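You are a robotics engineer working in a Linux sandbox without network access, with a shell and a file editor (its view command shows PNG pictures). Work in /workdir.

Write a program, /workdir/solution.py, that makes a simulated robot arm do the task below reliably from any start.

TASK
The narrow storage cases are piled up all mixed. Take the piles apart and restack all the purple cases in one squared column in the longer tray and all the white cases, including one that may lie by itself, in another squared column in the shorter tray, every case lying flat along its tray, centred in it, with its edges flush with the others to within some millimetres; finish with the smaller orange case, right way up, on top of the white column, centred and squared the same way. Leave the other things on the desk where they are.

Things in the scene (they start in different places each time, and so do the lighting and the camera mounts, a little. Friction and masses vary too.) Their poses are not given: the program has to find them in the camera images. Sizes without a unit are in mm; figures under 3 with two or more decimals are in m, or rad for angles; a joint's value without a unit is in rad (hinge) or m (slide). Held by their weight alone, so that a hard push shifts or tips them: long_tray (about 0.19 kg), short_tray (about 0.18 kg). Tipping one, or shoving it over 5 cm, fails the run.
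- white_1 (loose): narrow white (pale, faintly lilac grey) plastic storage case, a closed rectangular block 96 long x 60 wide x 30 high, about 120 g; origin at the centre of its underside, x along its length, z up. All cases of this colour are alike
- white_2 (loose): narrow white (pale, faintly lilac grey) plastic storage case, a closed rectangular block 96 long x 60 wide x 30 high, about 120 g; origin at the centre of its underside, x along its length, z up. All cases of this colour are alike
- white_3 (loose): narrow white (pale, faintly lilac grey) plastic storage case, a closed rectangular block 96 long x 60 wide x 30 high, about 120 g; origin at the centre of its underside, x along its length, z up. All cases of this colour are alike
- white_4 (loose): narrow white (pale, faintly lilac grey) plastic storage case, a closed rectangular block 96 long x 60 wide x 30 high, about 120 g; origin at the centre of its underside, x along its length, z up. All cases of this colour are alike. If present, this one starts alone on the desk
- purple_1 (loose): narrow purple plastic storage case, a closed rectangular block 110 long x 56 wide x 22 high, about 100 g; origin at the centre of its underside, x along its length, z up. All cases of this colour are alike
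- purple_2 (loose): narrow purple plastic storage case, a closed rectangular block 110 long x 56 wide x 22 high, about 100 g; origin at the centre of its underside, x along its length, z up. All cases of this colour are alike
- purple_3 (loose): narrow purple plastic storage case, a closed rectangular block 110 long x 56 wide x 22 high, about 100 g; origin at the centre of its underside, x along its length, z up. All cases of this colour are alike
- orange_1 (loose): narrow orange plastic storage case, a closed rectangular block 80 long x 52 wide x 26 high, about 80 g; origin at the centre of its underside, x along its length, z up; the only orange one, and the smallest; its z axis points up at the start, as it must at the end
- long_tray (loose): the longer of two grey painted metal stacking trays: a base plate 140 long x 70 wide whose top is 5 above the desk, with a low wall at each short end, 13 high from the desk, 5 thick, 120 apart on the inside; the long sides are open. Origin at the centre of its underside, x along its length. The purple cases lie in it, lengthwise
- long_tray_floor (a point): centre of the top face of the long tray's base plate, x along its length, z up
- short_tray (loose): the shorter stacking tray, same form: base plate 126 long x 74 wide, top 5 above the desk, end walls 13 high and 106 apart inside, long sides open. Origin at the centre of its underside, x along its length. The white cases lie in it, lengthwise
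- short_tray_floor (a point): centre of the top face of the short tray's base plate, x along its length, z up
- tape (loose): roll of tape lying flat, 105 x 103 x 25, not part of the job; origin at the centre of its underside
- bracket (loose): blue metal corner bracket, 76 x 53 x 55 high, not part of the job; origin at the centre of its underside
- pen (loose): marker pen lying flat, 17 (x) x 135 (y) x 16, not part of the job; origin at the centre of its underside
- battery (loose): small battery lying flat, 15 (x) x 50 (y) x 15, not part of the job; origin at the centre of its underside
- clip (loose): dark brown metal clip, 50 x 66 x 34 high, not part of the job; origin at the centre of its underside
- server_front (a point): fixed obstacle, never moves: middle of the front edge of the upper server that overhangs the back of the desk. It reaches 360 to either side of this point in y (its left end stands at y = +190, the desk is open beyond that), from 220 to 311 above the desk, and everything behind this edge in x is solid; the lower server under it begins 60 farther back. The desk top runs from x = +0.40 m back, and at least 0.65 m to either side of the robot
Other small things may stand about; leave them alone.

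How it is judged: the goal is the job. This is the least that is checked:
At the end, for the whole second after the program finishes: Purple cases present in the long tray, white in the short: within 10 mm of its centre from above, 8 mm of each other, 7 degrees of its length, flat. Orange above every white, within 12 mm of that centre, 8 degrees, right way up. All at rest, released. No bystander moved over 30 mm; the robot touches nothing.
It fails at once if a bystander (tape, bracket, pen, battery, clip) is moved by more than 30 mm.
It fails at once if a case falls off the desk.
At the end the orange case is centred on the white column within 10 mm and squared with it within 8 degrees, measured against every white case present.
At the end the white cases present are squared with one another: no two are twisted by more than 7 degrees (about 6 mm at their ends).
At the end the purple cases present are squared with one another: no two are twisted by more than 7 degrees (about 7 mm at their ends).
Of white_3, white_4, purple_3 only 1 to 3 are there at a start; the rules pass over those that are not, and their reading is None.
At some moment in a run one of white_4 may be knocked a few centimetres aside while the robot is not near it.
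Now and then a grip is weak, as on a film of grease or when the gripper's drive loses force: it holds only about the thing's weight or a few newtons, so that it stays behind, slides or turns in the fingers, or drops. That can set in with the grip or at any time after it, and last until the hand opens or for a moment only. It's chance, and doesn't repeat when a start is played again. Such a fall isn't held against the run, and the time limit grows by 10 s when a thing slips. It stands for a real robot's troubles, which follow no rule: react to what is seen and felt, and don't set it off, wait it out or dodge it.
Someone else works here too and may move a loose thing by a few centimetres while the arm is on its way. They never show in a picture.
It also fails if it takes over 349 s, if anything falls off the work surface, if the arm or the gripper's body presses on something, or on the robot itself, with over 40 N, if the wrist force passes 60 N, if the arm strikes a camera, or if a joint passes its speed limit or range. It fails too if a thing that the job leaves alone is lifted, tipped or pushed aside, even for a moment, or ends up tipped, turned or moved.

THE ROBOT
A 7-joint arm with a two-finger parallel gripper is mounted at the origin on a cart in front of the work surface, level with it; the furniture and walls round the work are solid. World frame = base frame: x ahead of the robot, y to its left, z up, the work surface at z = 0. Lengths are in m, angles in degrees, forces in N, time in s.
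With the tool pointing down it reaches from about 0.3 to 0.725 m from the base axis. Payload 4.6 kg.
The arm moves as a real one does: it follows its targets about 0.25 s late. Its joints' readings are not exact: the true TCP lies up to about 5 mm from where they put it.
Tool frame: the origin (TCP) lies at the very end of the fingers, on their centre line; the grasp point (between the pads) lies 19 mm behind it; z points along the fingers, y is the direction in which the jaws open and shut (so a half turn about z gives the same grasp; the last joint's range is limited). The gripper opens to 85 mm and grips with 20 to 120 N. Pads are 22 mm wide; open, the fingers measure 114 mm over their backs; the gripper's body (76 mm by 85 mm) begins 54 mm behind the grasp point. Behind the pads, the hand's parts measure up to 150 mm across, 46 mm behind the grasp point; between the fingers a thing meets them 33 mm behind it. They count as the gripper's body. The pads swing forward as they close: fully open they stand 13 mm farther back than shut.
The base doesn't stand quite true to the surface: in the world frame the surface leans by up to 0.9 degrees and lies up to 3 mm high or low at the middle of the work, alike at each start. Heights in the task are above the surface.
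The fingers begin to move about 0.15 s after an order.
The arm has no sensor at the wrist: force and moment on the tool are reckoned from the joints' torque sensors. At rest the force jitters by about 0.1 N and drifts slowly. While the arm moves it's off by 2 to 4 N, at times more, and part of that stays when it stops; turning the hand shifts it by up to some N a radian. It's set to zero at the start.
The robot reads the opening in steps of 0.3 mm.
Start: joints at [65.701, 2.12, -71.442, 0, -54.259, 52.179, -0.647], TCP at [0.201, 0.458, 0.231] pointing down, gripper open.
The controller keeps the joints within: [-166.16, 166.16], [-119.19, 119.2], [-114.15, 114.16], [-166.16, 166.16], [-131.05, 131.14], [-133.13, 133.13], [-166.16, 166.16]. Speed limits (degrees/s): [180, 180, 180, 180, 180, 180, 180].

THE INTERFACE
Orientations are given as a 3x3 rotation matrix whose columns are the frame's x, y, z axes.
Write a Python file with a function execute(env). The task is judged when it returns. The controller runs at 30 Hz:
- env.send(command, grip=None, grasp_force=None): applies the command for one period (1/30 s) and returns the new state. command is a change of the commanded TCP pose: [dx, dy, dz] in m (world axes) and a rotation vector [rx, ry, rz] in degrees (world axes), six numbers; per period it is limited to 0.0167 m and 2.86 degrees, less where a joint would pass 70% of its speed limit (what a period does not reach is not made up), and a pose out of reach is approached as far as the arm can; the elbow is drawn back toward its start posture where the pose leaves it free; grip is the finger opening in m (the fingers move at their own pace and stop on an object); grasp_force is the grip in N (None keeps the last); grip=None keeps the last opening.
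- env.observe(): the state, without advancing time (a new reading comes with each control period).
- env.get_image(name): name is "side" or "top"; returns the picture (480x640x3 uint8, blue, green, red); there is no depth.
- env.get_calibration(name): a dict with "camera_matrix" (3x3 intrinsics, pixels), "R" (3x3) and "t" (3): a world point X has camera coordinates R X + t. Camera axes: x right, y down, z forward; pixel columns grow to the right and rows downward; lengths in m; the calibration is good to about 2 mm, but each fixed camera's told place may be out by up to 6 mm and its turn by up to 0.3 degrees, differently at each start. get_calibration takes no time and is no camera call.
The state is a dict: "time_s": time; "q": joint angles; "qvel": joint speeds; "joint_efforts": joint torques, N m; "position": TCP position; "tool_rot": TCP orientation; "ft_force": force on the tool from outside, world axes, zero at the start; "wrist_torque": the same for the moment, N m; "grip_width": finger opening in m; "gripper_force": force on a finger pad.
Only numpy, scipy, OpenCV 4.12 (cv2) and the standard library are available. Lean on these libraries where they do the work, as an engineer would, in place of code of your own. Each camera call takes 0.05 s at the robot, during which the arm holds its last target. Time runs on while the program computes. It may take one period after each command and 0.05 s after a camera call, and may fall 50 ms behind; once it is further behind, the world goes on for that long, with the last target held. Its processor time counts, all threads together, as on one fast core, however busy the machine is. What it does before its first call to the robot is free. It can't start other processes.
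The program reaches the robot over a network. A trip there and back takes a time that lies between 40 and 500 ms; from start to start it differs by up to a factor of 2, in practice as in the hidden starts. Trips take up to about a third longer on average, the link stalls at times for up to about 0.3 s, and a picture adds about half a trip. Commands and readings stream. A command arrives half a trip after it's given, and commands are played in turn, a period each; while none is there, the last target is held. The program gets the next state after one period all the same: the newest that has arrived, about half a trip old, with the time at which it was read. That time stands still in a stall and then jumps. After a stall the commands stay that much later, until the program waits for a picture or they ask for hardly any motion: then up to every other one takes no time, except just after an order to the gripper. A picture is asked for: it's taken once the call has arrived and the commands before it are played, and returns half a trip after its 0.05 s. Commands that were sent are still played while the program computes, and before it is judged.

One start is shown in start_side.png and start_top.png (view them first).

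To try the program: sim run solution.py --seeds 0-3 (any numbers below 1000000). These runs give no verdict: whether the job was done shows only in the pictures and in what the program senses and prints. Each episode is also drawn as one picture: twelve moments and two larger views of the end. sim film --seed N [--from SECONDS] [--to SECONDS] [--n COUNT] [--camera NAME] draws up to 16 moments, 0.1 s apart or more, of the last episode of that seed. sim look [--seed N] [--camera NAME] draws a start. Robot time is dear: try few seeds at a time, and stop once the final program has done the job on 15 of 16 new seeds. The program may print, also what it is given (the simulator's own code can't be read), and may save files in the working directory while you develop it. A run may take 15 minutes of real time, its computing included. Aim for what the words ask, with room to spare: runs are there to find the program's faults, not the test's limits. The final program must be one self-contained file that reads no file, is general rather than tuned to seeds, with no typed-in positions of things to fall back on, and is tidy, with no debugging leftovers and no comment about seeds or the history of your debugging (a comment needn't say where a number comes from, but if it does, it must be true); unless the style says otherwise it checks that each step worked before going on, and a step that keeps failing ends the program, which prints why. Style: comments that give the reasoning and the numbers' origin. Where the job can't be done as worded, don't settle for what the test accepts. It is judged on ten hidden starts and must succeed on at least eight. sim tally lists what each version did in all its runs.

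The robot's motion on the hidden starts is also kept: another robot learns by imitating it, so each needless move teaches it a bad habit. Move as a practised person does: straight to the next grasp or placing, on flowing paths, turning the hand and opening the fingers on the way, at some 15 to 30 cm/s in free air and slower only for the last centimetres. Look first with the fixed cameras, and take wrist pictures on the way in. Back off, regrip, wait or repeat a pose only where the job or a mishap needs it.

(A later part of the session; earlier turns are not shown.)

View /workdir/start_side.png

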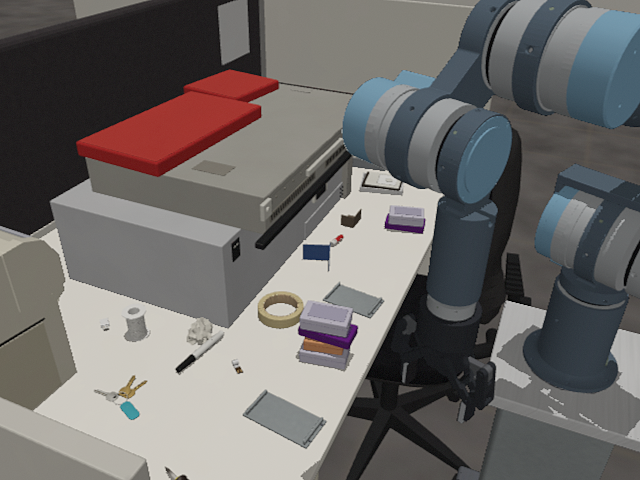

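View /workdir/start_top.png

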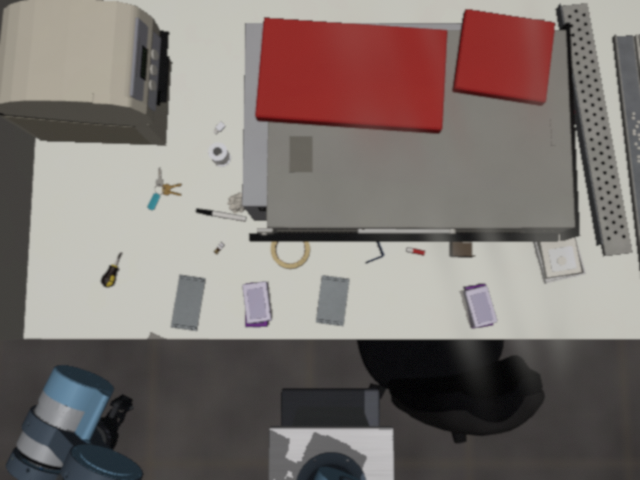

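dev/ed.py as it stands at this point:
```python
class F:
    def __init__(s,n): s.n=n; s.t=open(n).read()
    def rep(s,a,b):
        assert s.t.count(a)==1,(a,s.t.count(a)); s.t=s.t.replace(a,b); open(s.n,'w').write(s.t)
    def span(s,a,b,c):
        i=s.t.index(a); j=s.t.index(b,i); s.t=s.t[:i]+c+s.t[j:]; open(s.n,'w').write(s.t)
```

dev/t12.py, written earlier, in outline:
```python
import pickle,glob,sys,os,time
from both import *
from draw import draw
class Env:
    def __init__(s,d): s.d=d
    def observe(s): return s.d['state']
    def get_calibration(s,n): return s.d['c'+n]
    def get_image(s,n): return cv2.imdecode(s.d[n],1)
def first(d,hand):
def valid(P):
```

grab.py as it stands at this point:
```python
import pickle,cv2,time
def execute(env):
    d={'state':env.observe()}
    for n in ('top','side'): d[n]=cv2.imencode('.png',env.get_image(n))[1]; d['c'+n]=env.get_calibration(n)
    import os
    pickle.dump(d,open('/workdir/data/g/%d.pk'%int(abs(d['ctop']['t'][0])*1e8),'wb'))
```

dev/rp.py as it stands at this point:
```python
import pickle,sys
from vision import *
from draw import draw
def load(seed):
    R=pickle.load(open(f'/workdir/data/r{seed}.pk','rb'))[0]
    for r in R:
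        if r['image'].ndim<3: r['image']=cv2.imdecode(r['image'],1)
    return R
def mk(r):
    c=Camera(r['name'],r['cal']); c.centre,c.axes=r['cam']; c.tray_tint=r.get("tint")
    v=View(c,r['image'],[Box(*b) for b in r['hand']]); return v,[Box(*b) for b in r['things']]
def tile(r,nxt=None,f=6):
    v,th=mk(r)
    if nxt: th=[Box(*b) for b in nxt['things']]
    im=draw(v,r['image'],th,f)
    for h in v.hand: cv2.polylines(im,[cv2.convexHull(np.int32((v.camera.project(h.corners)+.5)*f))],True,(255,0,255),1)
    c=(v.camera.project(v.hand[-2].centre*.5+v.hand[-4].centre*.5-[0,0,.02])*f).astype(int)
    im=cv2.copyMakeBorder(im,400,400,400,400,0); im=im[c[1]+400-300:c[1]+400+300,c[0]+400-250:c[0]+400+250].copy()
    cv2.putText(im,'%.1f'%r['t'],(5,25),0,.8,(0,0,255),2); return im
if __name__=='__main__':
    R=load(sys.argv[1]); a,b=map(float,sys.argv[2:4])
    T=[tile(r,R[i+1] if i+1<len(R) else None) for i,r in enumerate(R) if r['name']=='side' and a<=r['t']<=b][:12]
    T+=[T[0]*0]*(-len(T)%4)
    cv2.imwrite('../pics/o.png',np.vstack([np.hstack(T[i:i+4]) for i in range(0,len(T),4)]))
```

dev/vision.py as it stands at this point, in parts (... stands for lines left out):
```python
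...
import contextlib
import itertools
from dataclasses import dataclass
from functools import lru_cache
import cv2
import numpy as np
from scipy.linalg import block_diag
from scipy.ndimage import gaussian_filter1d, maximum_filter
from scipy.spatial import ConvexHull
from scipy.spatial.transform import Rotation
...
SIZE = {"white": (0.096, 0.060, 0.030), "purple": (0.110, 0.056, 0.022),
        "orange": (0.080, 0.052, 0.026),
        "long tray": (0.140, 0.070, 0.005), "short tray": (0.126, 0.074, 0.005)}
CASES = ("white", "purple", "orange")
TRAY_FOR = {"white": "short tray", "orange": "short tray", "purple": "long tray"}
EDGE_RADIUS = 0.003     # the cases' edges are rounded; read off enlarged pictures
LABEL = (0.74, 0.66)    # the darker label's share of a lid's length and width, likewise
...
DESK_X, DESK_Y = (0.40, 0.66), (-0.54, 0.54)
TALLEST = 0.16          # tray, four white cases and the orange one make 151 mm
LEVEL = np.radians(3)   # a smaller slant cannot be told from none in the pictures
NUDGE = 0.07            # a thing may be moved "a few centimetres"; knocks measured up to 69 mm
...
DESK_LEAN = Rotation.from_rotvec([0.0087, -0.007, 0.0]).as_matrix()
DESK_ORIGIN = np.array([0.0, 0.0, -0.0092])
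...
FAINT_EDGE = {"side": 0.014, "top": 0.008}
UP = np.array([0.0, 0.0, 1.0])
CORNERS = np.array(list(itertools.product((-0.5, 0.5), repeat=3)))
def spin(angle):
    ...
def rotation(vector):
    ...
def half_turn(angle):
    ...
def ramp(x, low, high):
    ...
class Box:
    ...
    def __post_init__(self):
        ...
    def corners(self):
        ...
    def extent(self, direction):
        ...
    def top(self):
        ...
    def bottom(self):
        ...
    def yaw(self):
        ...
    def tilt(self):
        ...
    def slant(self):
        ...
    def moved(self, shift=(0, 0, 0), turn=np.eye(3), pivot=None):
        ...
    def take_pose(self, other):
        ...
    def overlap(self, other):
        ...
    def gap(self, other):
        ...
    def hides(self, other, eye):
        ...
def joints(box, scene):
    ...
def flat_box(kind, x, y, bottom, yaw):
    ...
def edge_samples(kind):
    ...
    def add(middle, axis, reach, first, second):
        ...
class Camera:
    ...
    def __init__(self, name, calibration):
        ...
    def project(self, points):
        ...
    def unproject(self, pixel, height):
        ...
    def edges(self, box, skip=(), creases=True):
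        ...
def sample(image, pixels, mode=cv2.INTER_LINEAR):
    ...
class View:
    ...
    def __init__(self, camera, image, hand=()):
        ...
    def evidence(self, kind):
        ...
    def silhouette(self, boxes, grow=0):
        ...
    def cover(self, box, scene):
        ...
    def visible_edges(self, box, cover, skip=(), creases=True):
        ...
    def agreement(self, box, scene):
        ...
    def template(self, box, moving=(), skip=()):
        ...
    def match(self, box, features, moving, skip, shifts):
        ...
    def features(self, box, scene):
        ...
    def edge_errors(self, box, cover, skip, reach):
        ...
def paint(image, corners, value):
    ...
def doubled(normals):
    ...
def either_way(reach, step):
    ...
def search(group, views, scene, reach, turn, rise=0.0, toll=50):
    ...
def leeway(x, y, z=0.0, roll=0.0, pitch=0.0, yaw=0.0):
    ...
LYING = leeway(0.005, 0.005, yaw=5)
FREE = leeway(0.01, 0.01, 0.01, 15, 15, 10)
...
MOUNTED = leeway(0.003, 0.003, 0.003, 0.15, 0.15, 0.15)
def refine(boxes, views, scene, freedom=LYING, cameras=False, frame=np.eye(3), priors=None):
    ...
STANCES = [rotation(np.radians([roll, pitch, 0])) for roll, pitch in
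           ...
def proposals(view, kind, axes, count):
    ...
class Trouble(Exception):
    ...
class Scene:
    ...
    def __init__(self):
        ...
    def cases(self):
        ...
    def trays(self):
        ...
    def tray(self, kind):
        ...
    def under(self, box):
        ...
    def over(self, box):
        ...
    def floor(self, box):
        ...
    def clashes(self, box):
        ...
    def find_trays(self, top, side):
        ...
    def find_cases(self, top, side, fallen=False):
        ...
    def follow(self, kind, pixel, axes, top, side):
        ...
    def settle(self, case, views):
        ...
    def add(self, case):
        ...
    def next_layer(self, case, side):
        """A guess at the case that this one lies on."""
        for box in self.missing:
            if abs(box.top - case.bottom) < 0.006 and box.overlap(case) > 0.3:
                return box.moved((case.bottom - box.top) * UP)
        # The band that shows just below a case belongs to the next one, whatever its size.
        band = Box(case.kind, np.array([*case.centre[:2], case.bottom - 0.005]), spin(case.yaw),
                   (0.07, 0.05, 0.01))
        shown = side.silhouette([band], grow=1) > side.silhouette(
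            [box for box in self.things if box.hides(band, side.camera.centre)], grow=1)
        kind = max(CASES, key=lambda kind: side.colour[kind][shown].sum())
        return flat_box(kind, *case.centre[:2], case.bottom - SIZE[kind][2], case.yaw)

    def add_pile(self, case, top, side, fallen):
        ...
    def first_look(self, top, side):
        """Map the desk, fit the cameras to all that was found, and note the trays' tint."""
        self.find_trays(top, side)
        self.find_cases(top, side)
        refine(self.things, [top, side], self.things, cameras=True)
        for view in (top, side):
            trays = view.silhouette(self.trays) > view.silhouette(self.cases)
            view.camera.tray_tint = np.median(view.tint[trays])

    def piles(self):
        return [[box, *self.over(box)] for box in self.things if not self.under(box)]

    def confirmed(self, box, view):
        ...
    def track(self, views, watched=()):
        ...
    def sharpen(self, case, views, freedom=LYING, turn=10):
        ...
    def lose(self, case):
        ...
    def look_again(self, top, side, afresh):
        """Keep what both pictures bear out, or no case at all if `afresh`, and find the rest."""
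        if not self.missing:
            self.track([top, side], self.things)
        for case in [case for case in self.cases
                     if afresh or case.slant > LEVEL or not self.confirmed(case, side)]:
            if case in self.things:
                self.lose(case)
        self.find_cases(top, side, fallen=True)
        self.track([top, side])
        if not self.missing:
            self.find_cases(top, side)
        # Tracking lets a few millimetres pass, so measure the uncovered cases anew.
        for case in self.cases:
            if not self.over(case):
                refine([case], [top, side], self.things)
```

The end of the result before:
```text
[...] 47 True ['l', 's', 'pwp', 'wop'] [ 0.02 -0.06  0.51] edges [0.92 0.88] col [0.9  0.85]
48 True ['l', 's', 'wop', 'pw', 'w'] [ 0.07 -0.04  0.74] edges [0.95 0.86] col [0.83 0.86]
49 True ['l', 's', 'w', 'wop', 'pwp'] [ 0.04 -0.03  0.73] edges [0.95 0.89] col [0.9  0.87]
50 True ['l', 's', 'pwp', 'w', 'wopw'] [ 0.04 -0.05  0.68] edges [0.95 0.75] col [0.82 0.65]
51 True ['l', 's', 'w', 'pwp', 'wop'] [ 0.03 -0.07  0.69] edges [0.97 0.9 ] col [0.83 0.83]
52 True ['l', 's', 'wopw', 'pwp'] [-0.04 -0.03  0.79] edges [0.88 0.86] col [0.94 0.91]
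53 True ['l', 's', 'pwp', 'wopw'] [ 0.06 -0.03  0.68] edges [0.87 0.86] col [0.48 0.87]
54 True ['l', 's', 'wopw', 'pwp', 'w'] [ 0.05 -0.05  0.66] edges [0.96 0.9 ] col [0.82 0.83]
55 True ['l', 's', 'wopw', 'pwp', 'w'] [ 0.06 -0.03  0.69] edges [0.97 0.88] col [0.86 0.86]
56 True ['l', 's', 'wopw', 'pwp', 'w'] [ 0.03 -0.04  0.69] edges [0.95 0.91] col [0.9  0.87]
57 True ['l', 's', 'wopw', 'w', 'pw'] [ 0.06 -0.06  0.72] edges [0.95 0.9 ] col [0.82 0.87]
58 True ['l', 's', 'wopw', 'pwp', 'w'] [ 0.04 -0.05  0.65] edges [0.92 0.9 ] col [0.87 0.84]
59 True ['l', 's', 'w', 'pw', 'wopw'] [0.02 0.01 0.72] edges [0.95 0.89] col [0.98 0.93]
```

```bash
cd /workdir/dev; python - <<'E'
from ed import F
v=F('vision.py'); t=F('task.py')
v.rep("""        kind = max(CASES, key=lambda kind: side.colour[kind][shown].sum())
""","""        # If next to none of it shows, the height left down to the desk decides.
        kind = max(CASES, key=lambda kind: side.colour[kind][shown].sum()
                   + 4 * ramp(abs(case.bottom - SIZE[kind][2]), 0.008, 0.0))
""")
v.rep("""        self.find_cases(top, side)
        refine(self.things, [top, side], self.things, cameras=True)
""","""        self.find_cases(top, side)
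        # A pile that was read before the one in front of it may have borrowed that one's colours.
        for pile in self.piles():
            if any(shown > 0.03 and colour < 0.45 for shown, colour, _ in
                   (side.agreement(box, self.things) for box in pile if box.kind in CASES)):
                self.things = [box for box in self.things if box not in pile or box in self.trays]
                self.find_cases(top, side)
        refine(self.things, [top, side], self.things, cameras=True)
""")
E
cat vision.py task.py > both.py
cat > t15.py <<'E'
from t12 import *
def one(i):
    d=pickle.load(open(FILES[i],'rb'))
    try: s,top,side=first(d,'none')
    except Trouble as t: return i,False,str(t)
    P=[''.join(b.kind[0] for b in p) for p in s.piles()]; out=[]
    for k in CASES:
        L=proposals(top,k,np.eye(3),12)
        for p in s.piles():
            c=p[-1]
            if c.kind!=k: continue
            m=[(r,round(l[0])) for r,l in enumerate(L) if np.linalg.norm(l[1]-top.camera.project(c.centre))<5]
            a=side.agreement(c,s.things); e=top.agreement(c,s.things)[2]
            if not m or m[0][0]>2 or m[0][1]<40 or e<.45 or a[0]<.6 or a[1]<.65 or a[2]<.75: out.append((k,len(p),round(c.centre[1],2).item(),m[:1],round(float(e),2),np.array(a)))
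        for sc,px,ax in L:
            b=Box(k,top.camera.unproject(px,.015),ax)
            if k=='white' and .43<b.centre[0]<.51 and abs(b.centre[1])<.42 and sc>15 and all(abs(b.centre[1]-o.centre[1])>.1 for o in s.things): out.append(('UNSEEN',round(sc),b.centre))
    return i,valid(P),P,*out
if __name__=='__main__':
    from multiprocessing import Pool
    R=Pool(4).map(one,range(len(FILES)))
    for r in R:
        if not r[1] or len(r)>3: print(*r)
    print(sum(r[1] for r in R),len(R))
E
python t15.py; cd ..;  sim run grab.py --seeds 1060-1139 | tail -1
```

```text
10 True ['l', 's', 'pwp', 'w', 'wopw'] ('white', 1, 0.19, [(1, 22)], 0.49, array([1.  , 0.87, 0.9 ]))
20 True ['l', 's', 'pwp', 'wopw'] ('white', 4, 0.39, [(0, 41)], 0.32, array([1.  , 0.89, 0.85]))
28 True ['l', 's', 'pwp', 'wopw', 'w'] ('white', 4, 0.2, [(0, 87)], 0.3, array([1.  , 0.83, 0.86])) ('white', 1, -0.19, [(1, 32)], 0.59, array([1.  , 0.78, 0.94]))
29 True ['l', 's', 'pwp', 'wopw', 'w'] ('white', 1, -0.39, [(1, 226)], 0.95, array([0.58, 0.84, 0.95]))
52 True ['l', 's', 'wopw', 'pwp'] ('white', 4, 0.38, [(0, 164)], 0.35, array([1.  , 0.9 , 0.88]))
53 True ['l', 's', 'pwp', 'wopw'] ('white', 4, -0.19, [(4, 125)], 0.89, array([1.  , 0.86, 0.88]))
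60 60
80 run
```

```bash
cd /workdir/dev; python t15.py
```

```text
10 True ['l', 's', 'pwp', 'w', 'wopw'] ('white', 1, 0.19, [(1, 22)], 0.49, array([1.  , 0.87, 0.9 ]))
20 True ['l', 's', 'pwp', 'wopw'] ('white', 4, 0.39, [(0, 41)], 0.32, array([1.  , 0.89, 0.85]))
28 True ['l', 's', 'pwp', 'wopw', 'w'] ('white', 4, 0.2, [(0, 87)], 0.3, array([1.  , 0.83, 0.86])) ('white', 1, -0.19, [(1, 32)], 0.59, array([1.  , 0.78, 0.94]))
29 True ['l', 's', 'pwp', 'wopw', 'w'] ('white', 1, -0.39, [(1, 226)], 0.95, array([0.58, 0.84, 0.95]))
52 True ['l', 's', 'wopw', 'pwp'] ('white', 4, 0.38, [(0, 164)], 0.35, array([1.  , 0.9 , 0.88]))
53 True ['l', 's', 'pwp', 'wopw'] ('white', 4, -0.19, [(4, 125)], 0.89, array([1.  , 0.86, 0.88]))
60 False ['l', 's', 'pw', 'woww'] ('white', 4, 0.38, [(0, 224)], 0.41, array([1.  , 0.87, 0.96]))
67 True ['l', 's', 'pw', 'wopw'] ('white', 2, -0.01, [(1, 38)], 0.69, array([1.  , 0.81, 0.87]))
69 True ['l', 's', 'wopw', 'w', 'pw'] ('white', 4, 0.19, [(1, 167)], 0.33, array([1.  , 0.9 , 0.88]))
75 False ['l', 's', 'w', 'pw', 'wwp']
82 True ['l', 's', 'pw', 'wopw', 'w'] ('white', 1, -0.38, [(2, 244)], 0.95, array([0.55, 0.83, 0.96]))
83 True ['l', 's', 'wopw', 'pwp', 'w'] ('white', 4, 0.38, [(0, 163)], 0.16, array([1.  , 0.89, 0.9 ])) ('white', 1, -0.01, [(1, 39)], 0.61, array([1.  , 0.85, 0.9 ]))
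92 True ['l', 's', 'pw', 'wopw'] ('white', 4, -0.39, [(1, 179)], 0.44, array([1.  , 0.82, 0.87]))
93 False ['l', 's', 'w', 'pw', 'wwww'] ('white', 4, -0.17, [(2, 221)], 0.55, array([1.  , 0.57, 0.49]))
94 True ['l', 's', 'wopw', 'pwp'] ('white', 4, 0.38, [(0, 181)], 0.36, array([1.  , 0.88, 0.88]))
96 True ['l', 's', 'pwp', 'wopw'] ('white', 4, 0.19, [(0, 52)], 0.33, array([1.  , 0.84, 0.87]))
99 True ['l', 's', 'wopw', 'pwp', 'w'] ('white', 1, -0.39, [(1, 29)], 0.5, array([1.  , 0.82, 0.94]))
104 False ['l', 's', 'pwp', 'w']
118 True ['l', 's', 'pwp', 'wopw'] ('white', 4, -0.38, [(0, 225)], 0.86, array([1.  , 0.76, 0.75]))
126 True ['l', 's', 'wop', 'w', 'pw'] ('white', 1, 0.18, [(2, 22)], 0.37, array([1.  , 0.71, 0.9 ]))
130 False ['l', 's', 'wopw', 'ow']
135 140
```

```bash
cd /workdir/dev; cat > t16.py <<'E'
from t12 import *
T=[]
for a in sys.argv[1:]:
    i,y=a.split(':'); d=pickle.load(open(FILES[int(i)],'rb')); e=Env(d)
    s,top,side=first(d,'none'); y=float(y)
    for b in s.things:
        if abs(b.centre[1]-y)<.08: print(i,b.kind,(b.centre*1e3).round(),round(np.degrees(b.yaw)),np.round(side.agreement(b,s.things),2),np.round(top.agreement(b,s.things),2))
    col=[]
    for v,n,h in ((top,'top',160),(side,'side',250)):
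        raw=e.get_image(n); f=5; p=(v.camera.project(np.array([.47,y,.055]))*f).astype(int)
        c=np.uint8(255*np.dstack([v.colour['purple'],v.colour['white'],v.colour['orange']]))
        ims=[draw(v,raw,s.things,f)]+([cv2.resize(raw[v.camera.window],None,fx=f,fy=f,interpolation=0),cv2.resize(c,None,fx=f,fy=f,interpolation=0)] if n=='side' else [])
        for im in ims: col.append(cv2.copyMakeBorder(im,300,300,300,300,0)[p[1]+300-h:p[1]+300+h,p[0]+110:p[0]+490])
    T.append(np.vstack(col))
cv2.imwrite('../pics/o.png',np.hstack(T))
E
python - <<'E'
from t12 import *
for i in (60,75,93,104,130):
    s,_,_=first(pickle.load(open(FILES[i],'rb')),'none'); print(i,[(''.join(b.kind[0] for b in p),p[0].centre[1].round(2).item()) for p in s.piles()])
E
```

```text
60 [('l', -0.37), ('s', -0.0), ('pw', -0.19), ('woww', 0.38)]
75 [('l', -0.2), ('s', 0.19), ('w', 0.0), ('pw', -0.38), ('wwp', 0.38)]
93 [('l', 0.37), ('s', -0.38), ('w', 0.18), ('pw', 0.0), ('wwww', -0.19)]
104 [('l', 0.37), ('s', 0.0), ('pwp', 0.18), ('w', -0.19)]
130 [('l', -0.19), ('s', 0.2), ('wopw', 0.0), ('ow', 0.38)]
```

```bash
cd /workdir/dev; python t16.py 60:.38 75:.38 93:-.19 104:-.38 130:.38
```

View /workdir/pics/o.png

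```text
60 white [454. 375. 101.] -36 [1.   0.87 0.96] [1.   0.5  0.41]
60 white [462. 359.  71.] -26 [0.12 0.05 0.67] [0.35 0.29 0.52]
60 orange [451. 371.  43.] -18 [0.42 0.51 0.89] [0.   0.   0.55]
60 white [452. 376.  15.] -13 [0.49 0.86 0.94] [0.06 0.49 0.52]
75 purple [485. 380.  71.] -8 [1.   0.72 0.94] [1.   0.89 0.98]
75 white [478. 377.  45.] -12 [0.31 0.67 0.13] [0.19 0.88 0.55]
75 white [478. 378.  15.] -13 [0.35 0.39 0.9 ] [0.08 0.16 0.96]
93 white [ 467. -173.  105.] -25 [1.   0.57 0.49] [1.   0.75 0.55]
93 white [ 465. -183.   75.] -28 [0.38 0.71 0.55] [0.09 0.96 0.95]
93 white [ 466. -181.   45.] -27 [0.48 0.75 0.55] [0.   0.   0.55]
93 white [ 467. -185.   15.] -23 [0.4  0.47 0.82] [0. 0. 0.]
130 white [467. 386.  41.] -25 [1.   0.87 0.91] [1.   0.85 0.84]
130 orange [472. 381.  13.] -17 [0.11 0.   0.67] [0.07 0.   0.8 ]
```

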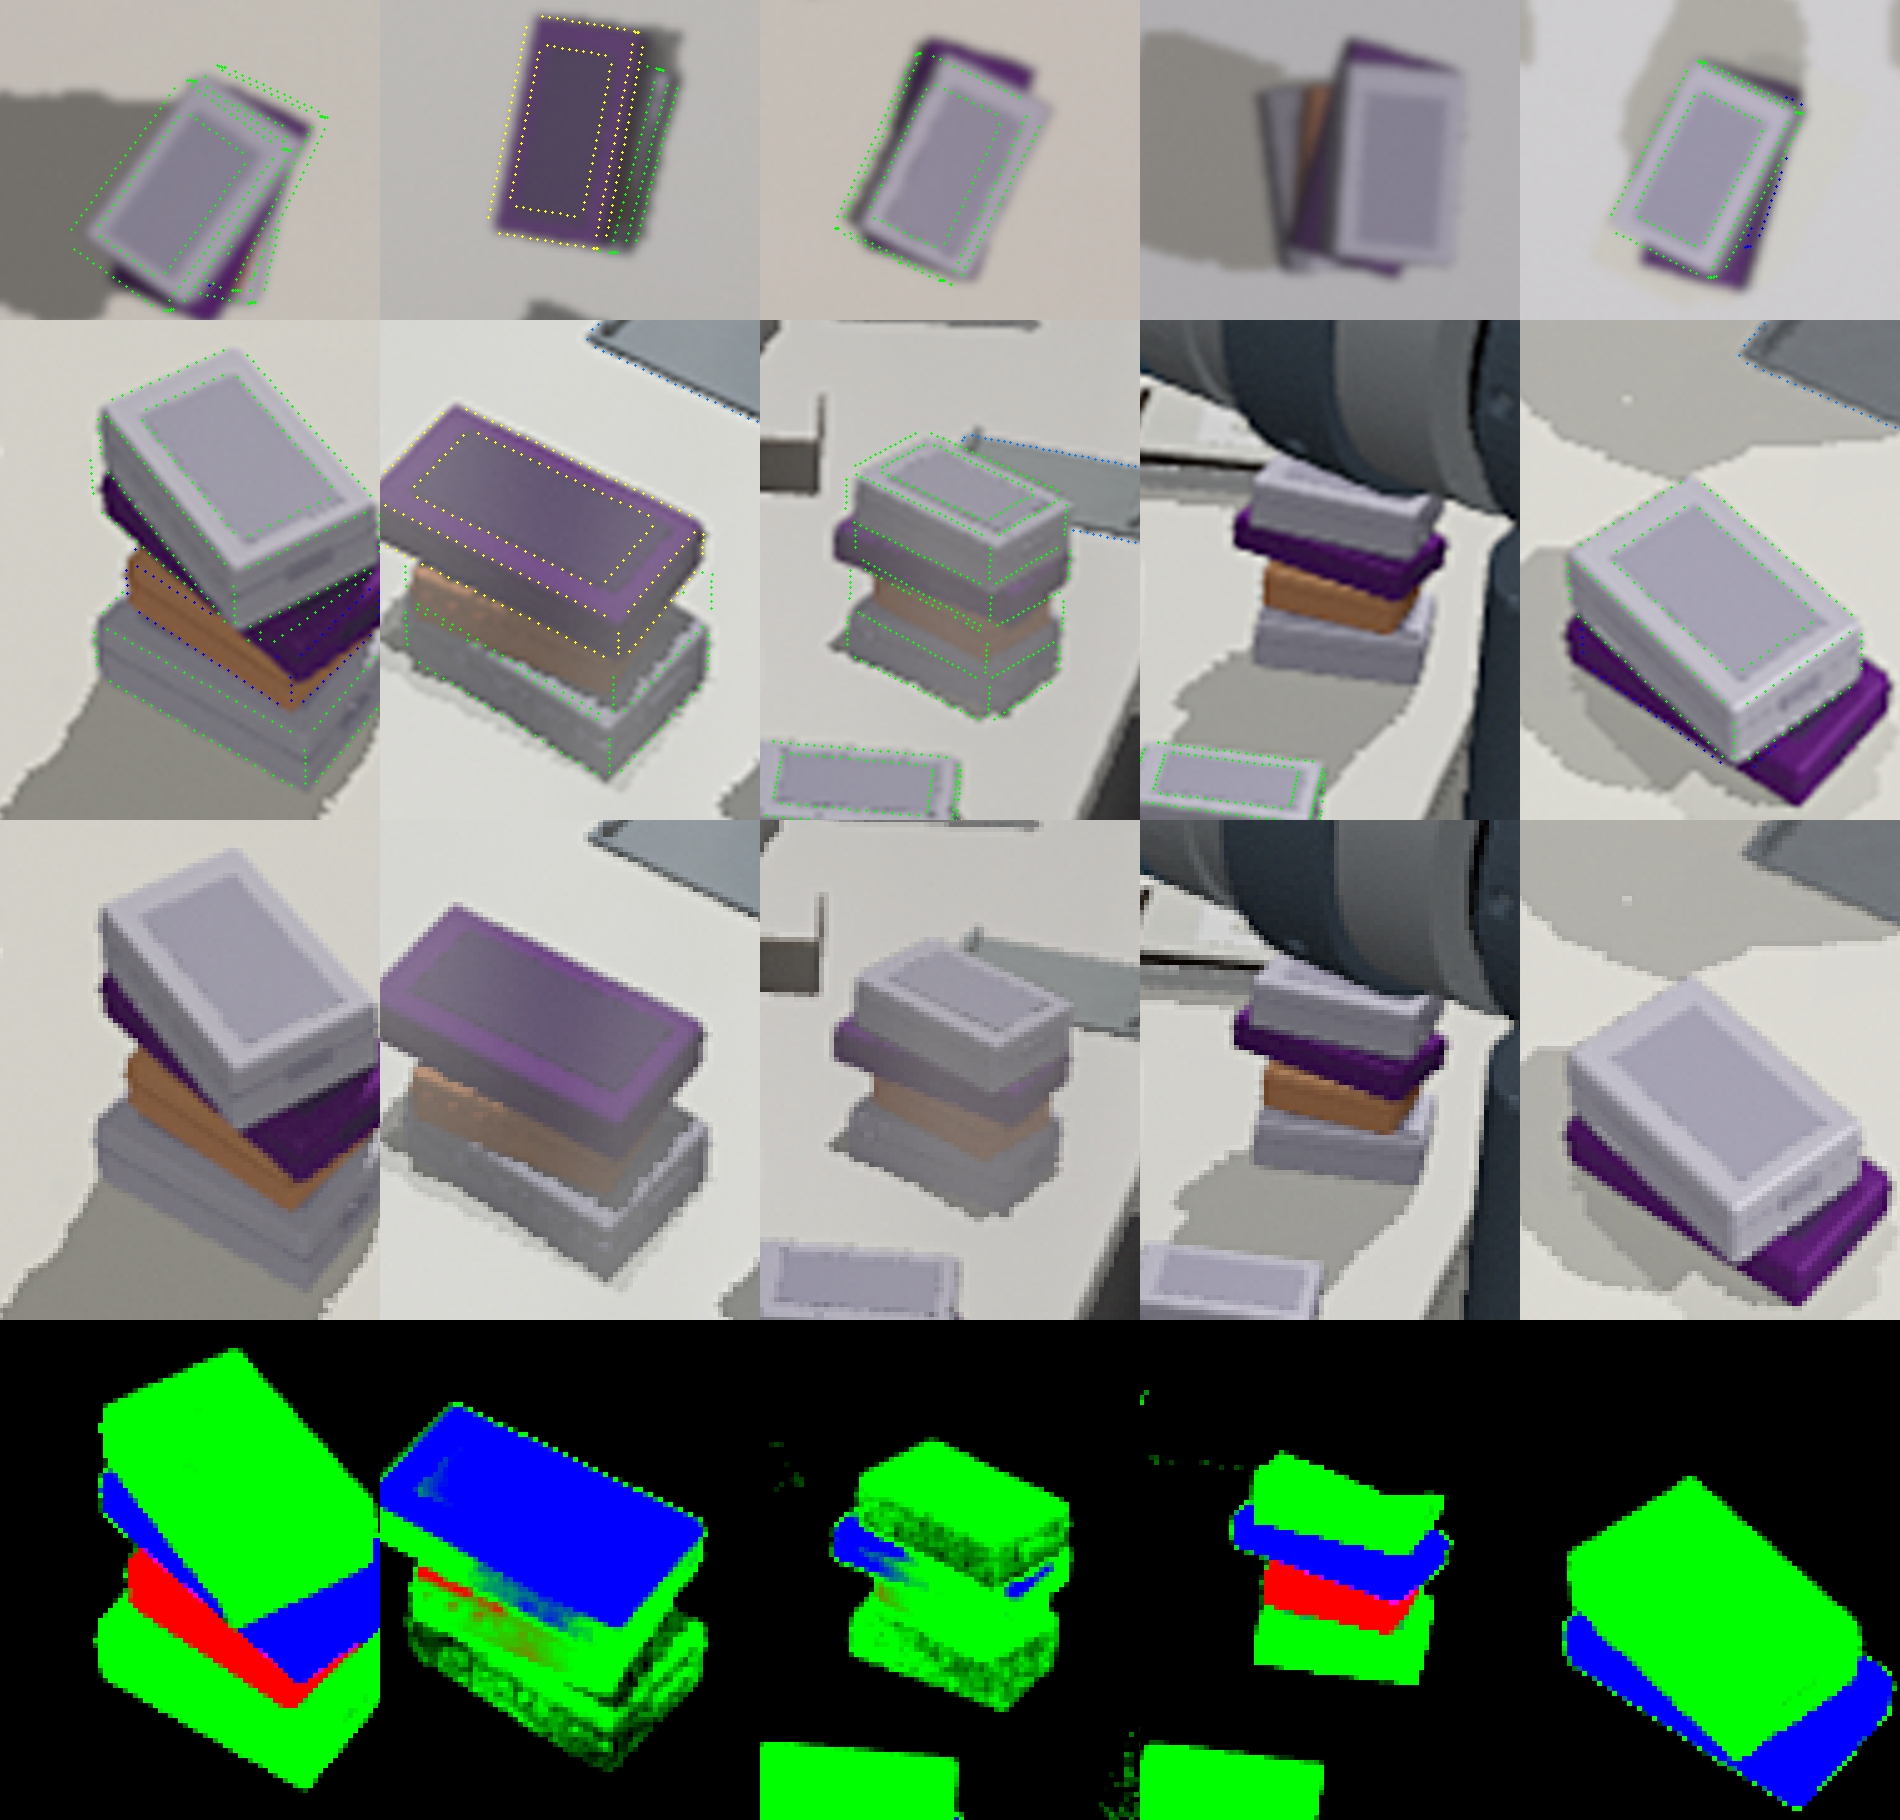

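```bash
cd /workdir/dev; python - <<'E'
from t12 import *
from rp import load
ims=[Env(pickle.load(open(FILES[i],'rb'))).get_image('side') for i in (75,93)]
R=load(7); S=[r['image'] for r in R if r['name']=='side']
ims+= [S[0],S[14]]
A=np.array([Env(pickle.load(open(f,'rb'))).get_image('side') for f in FILES[:0]])
cv2.imwrite('../pics/o.png',cv2.resize(np.vstack([np.hstack(ims[:2]),np.hstack(ims[2:])]),None,fx=1.5,fy=1.5))
E
```

View /workdir/pics/o.png

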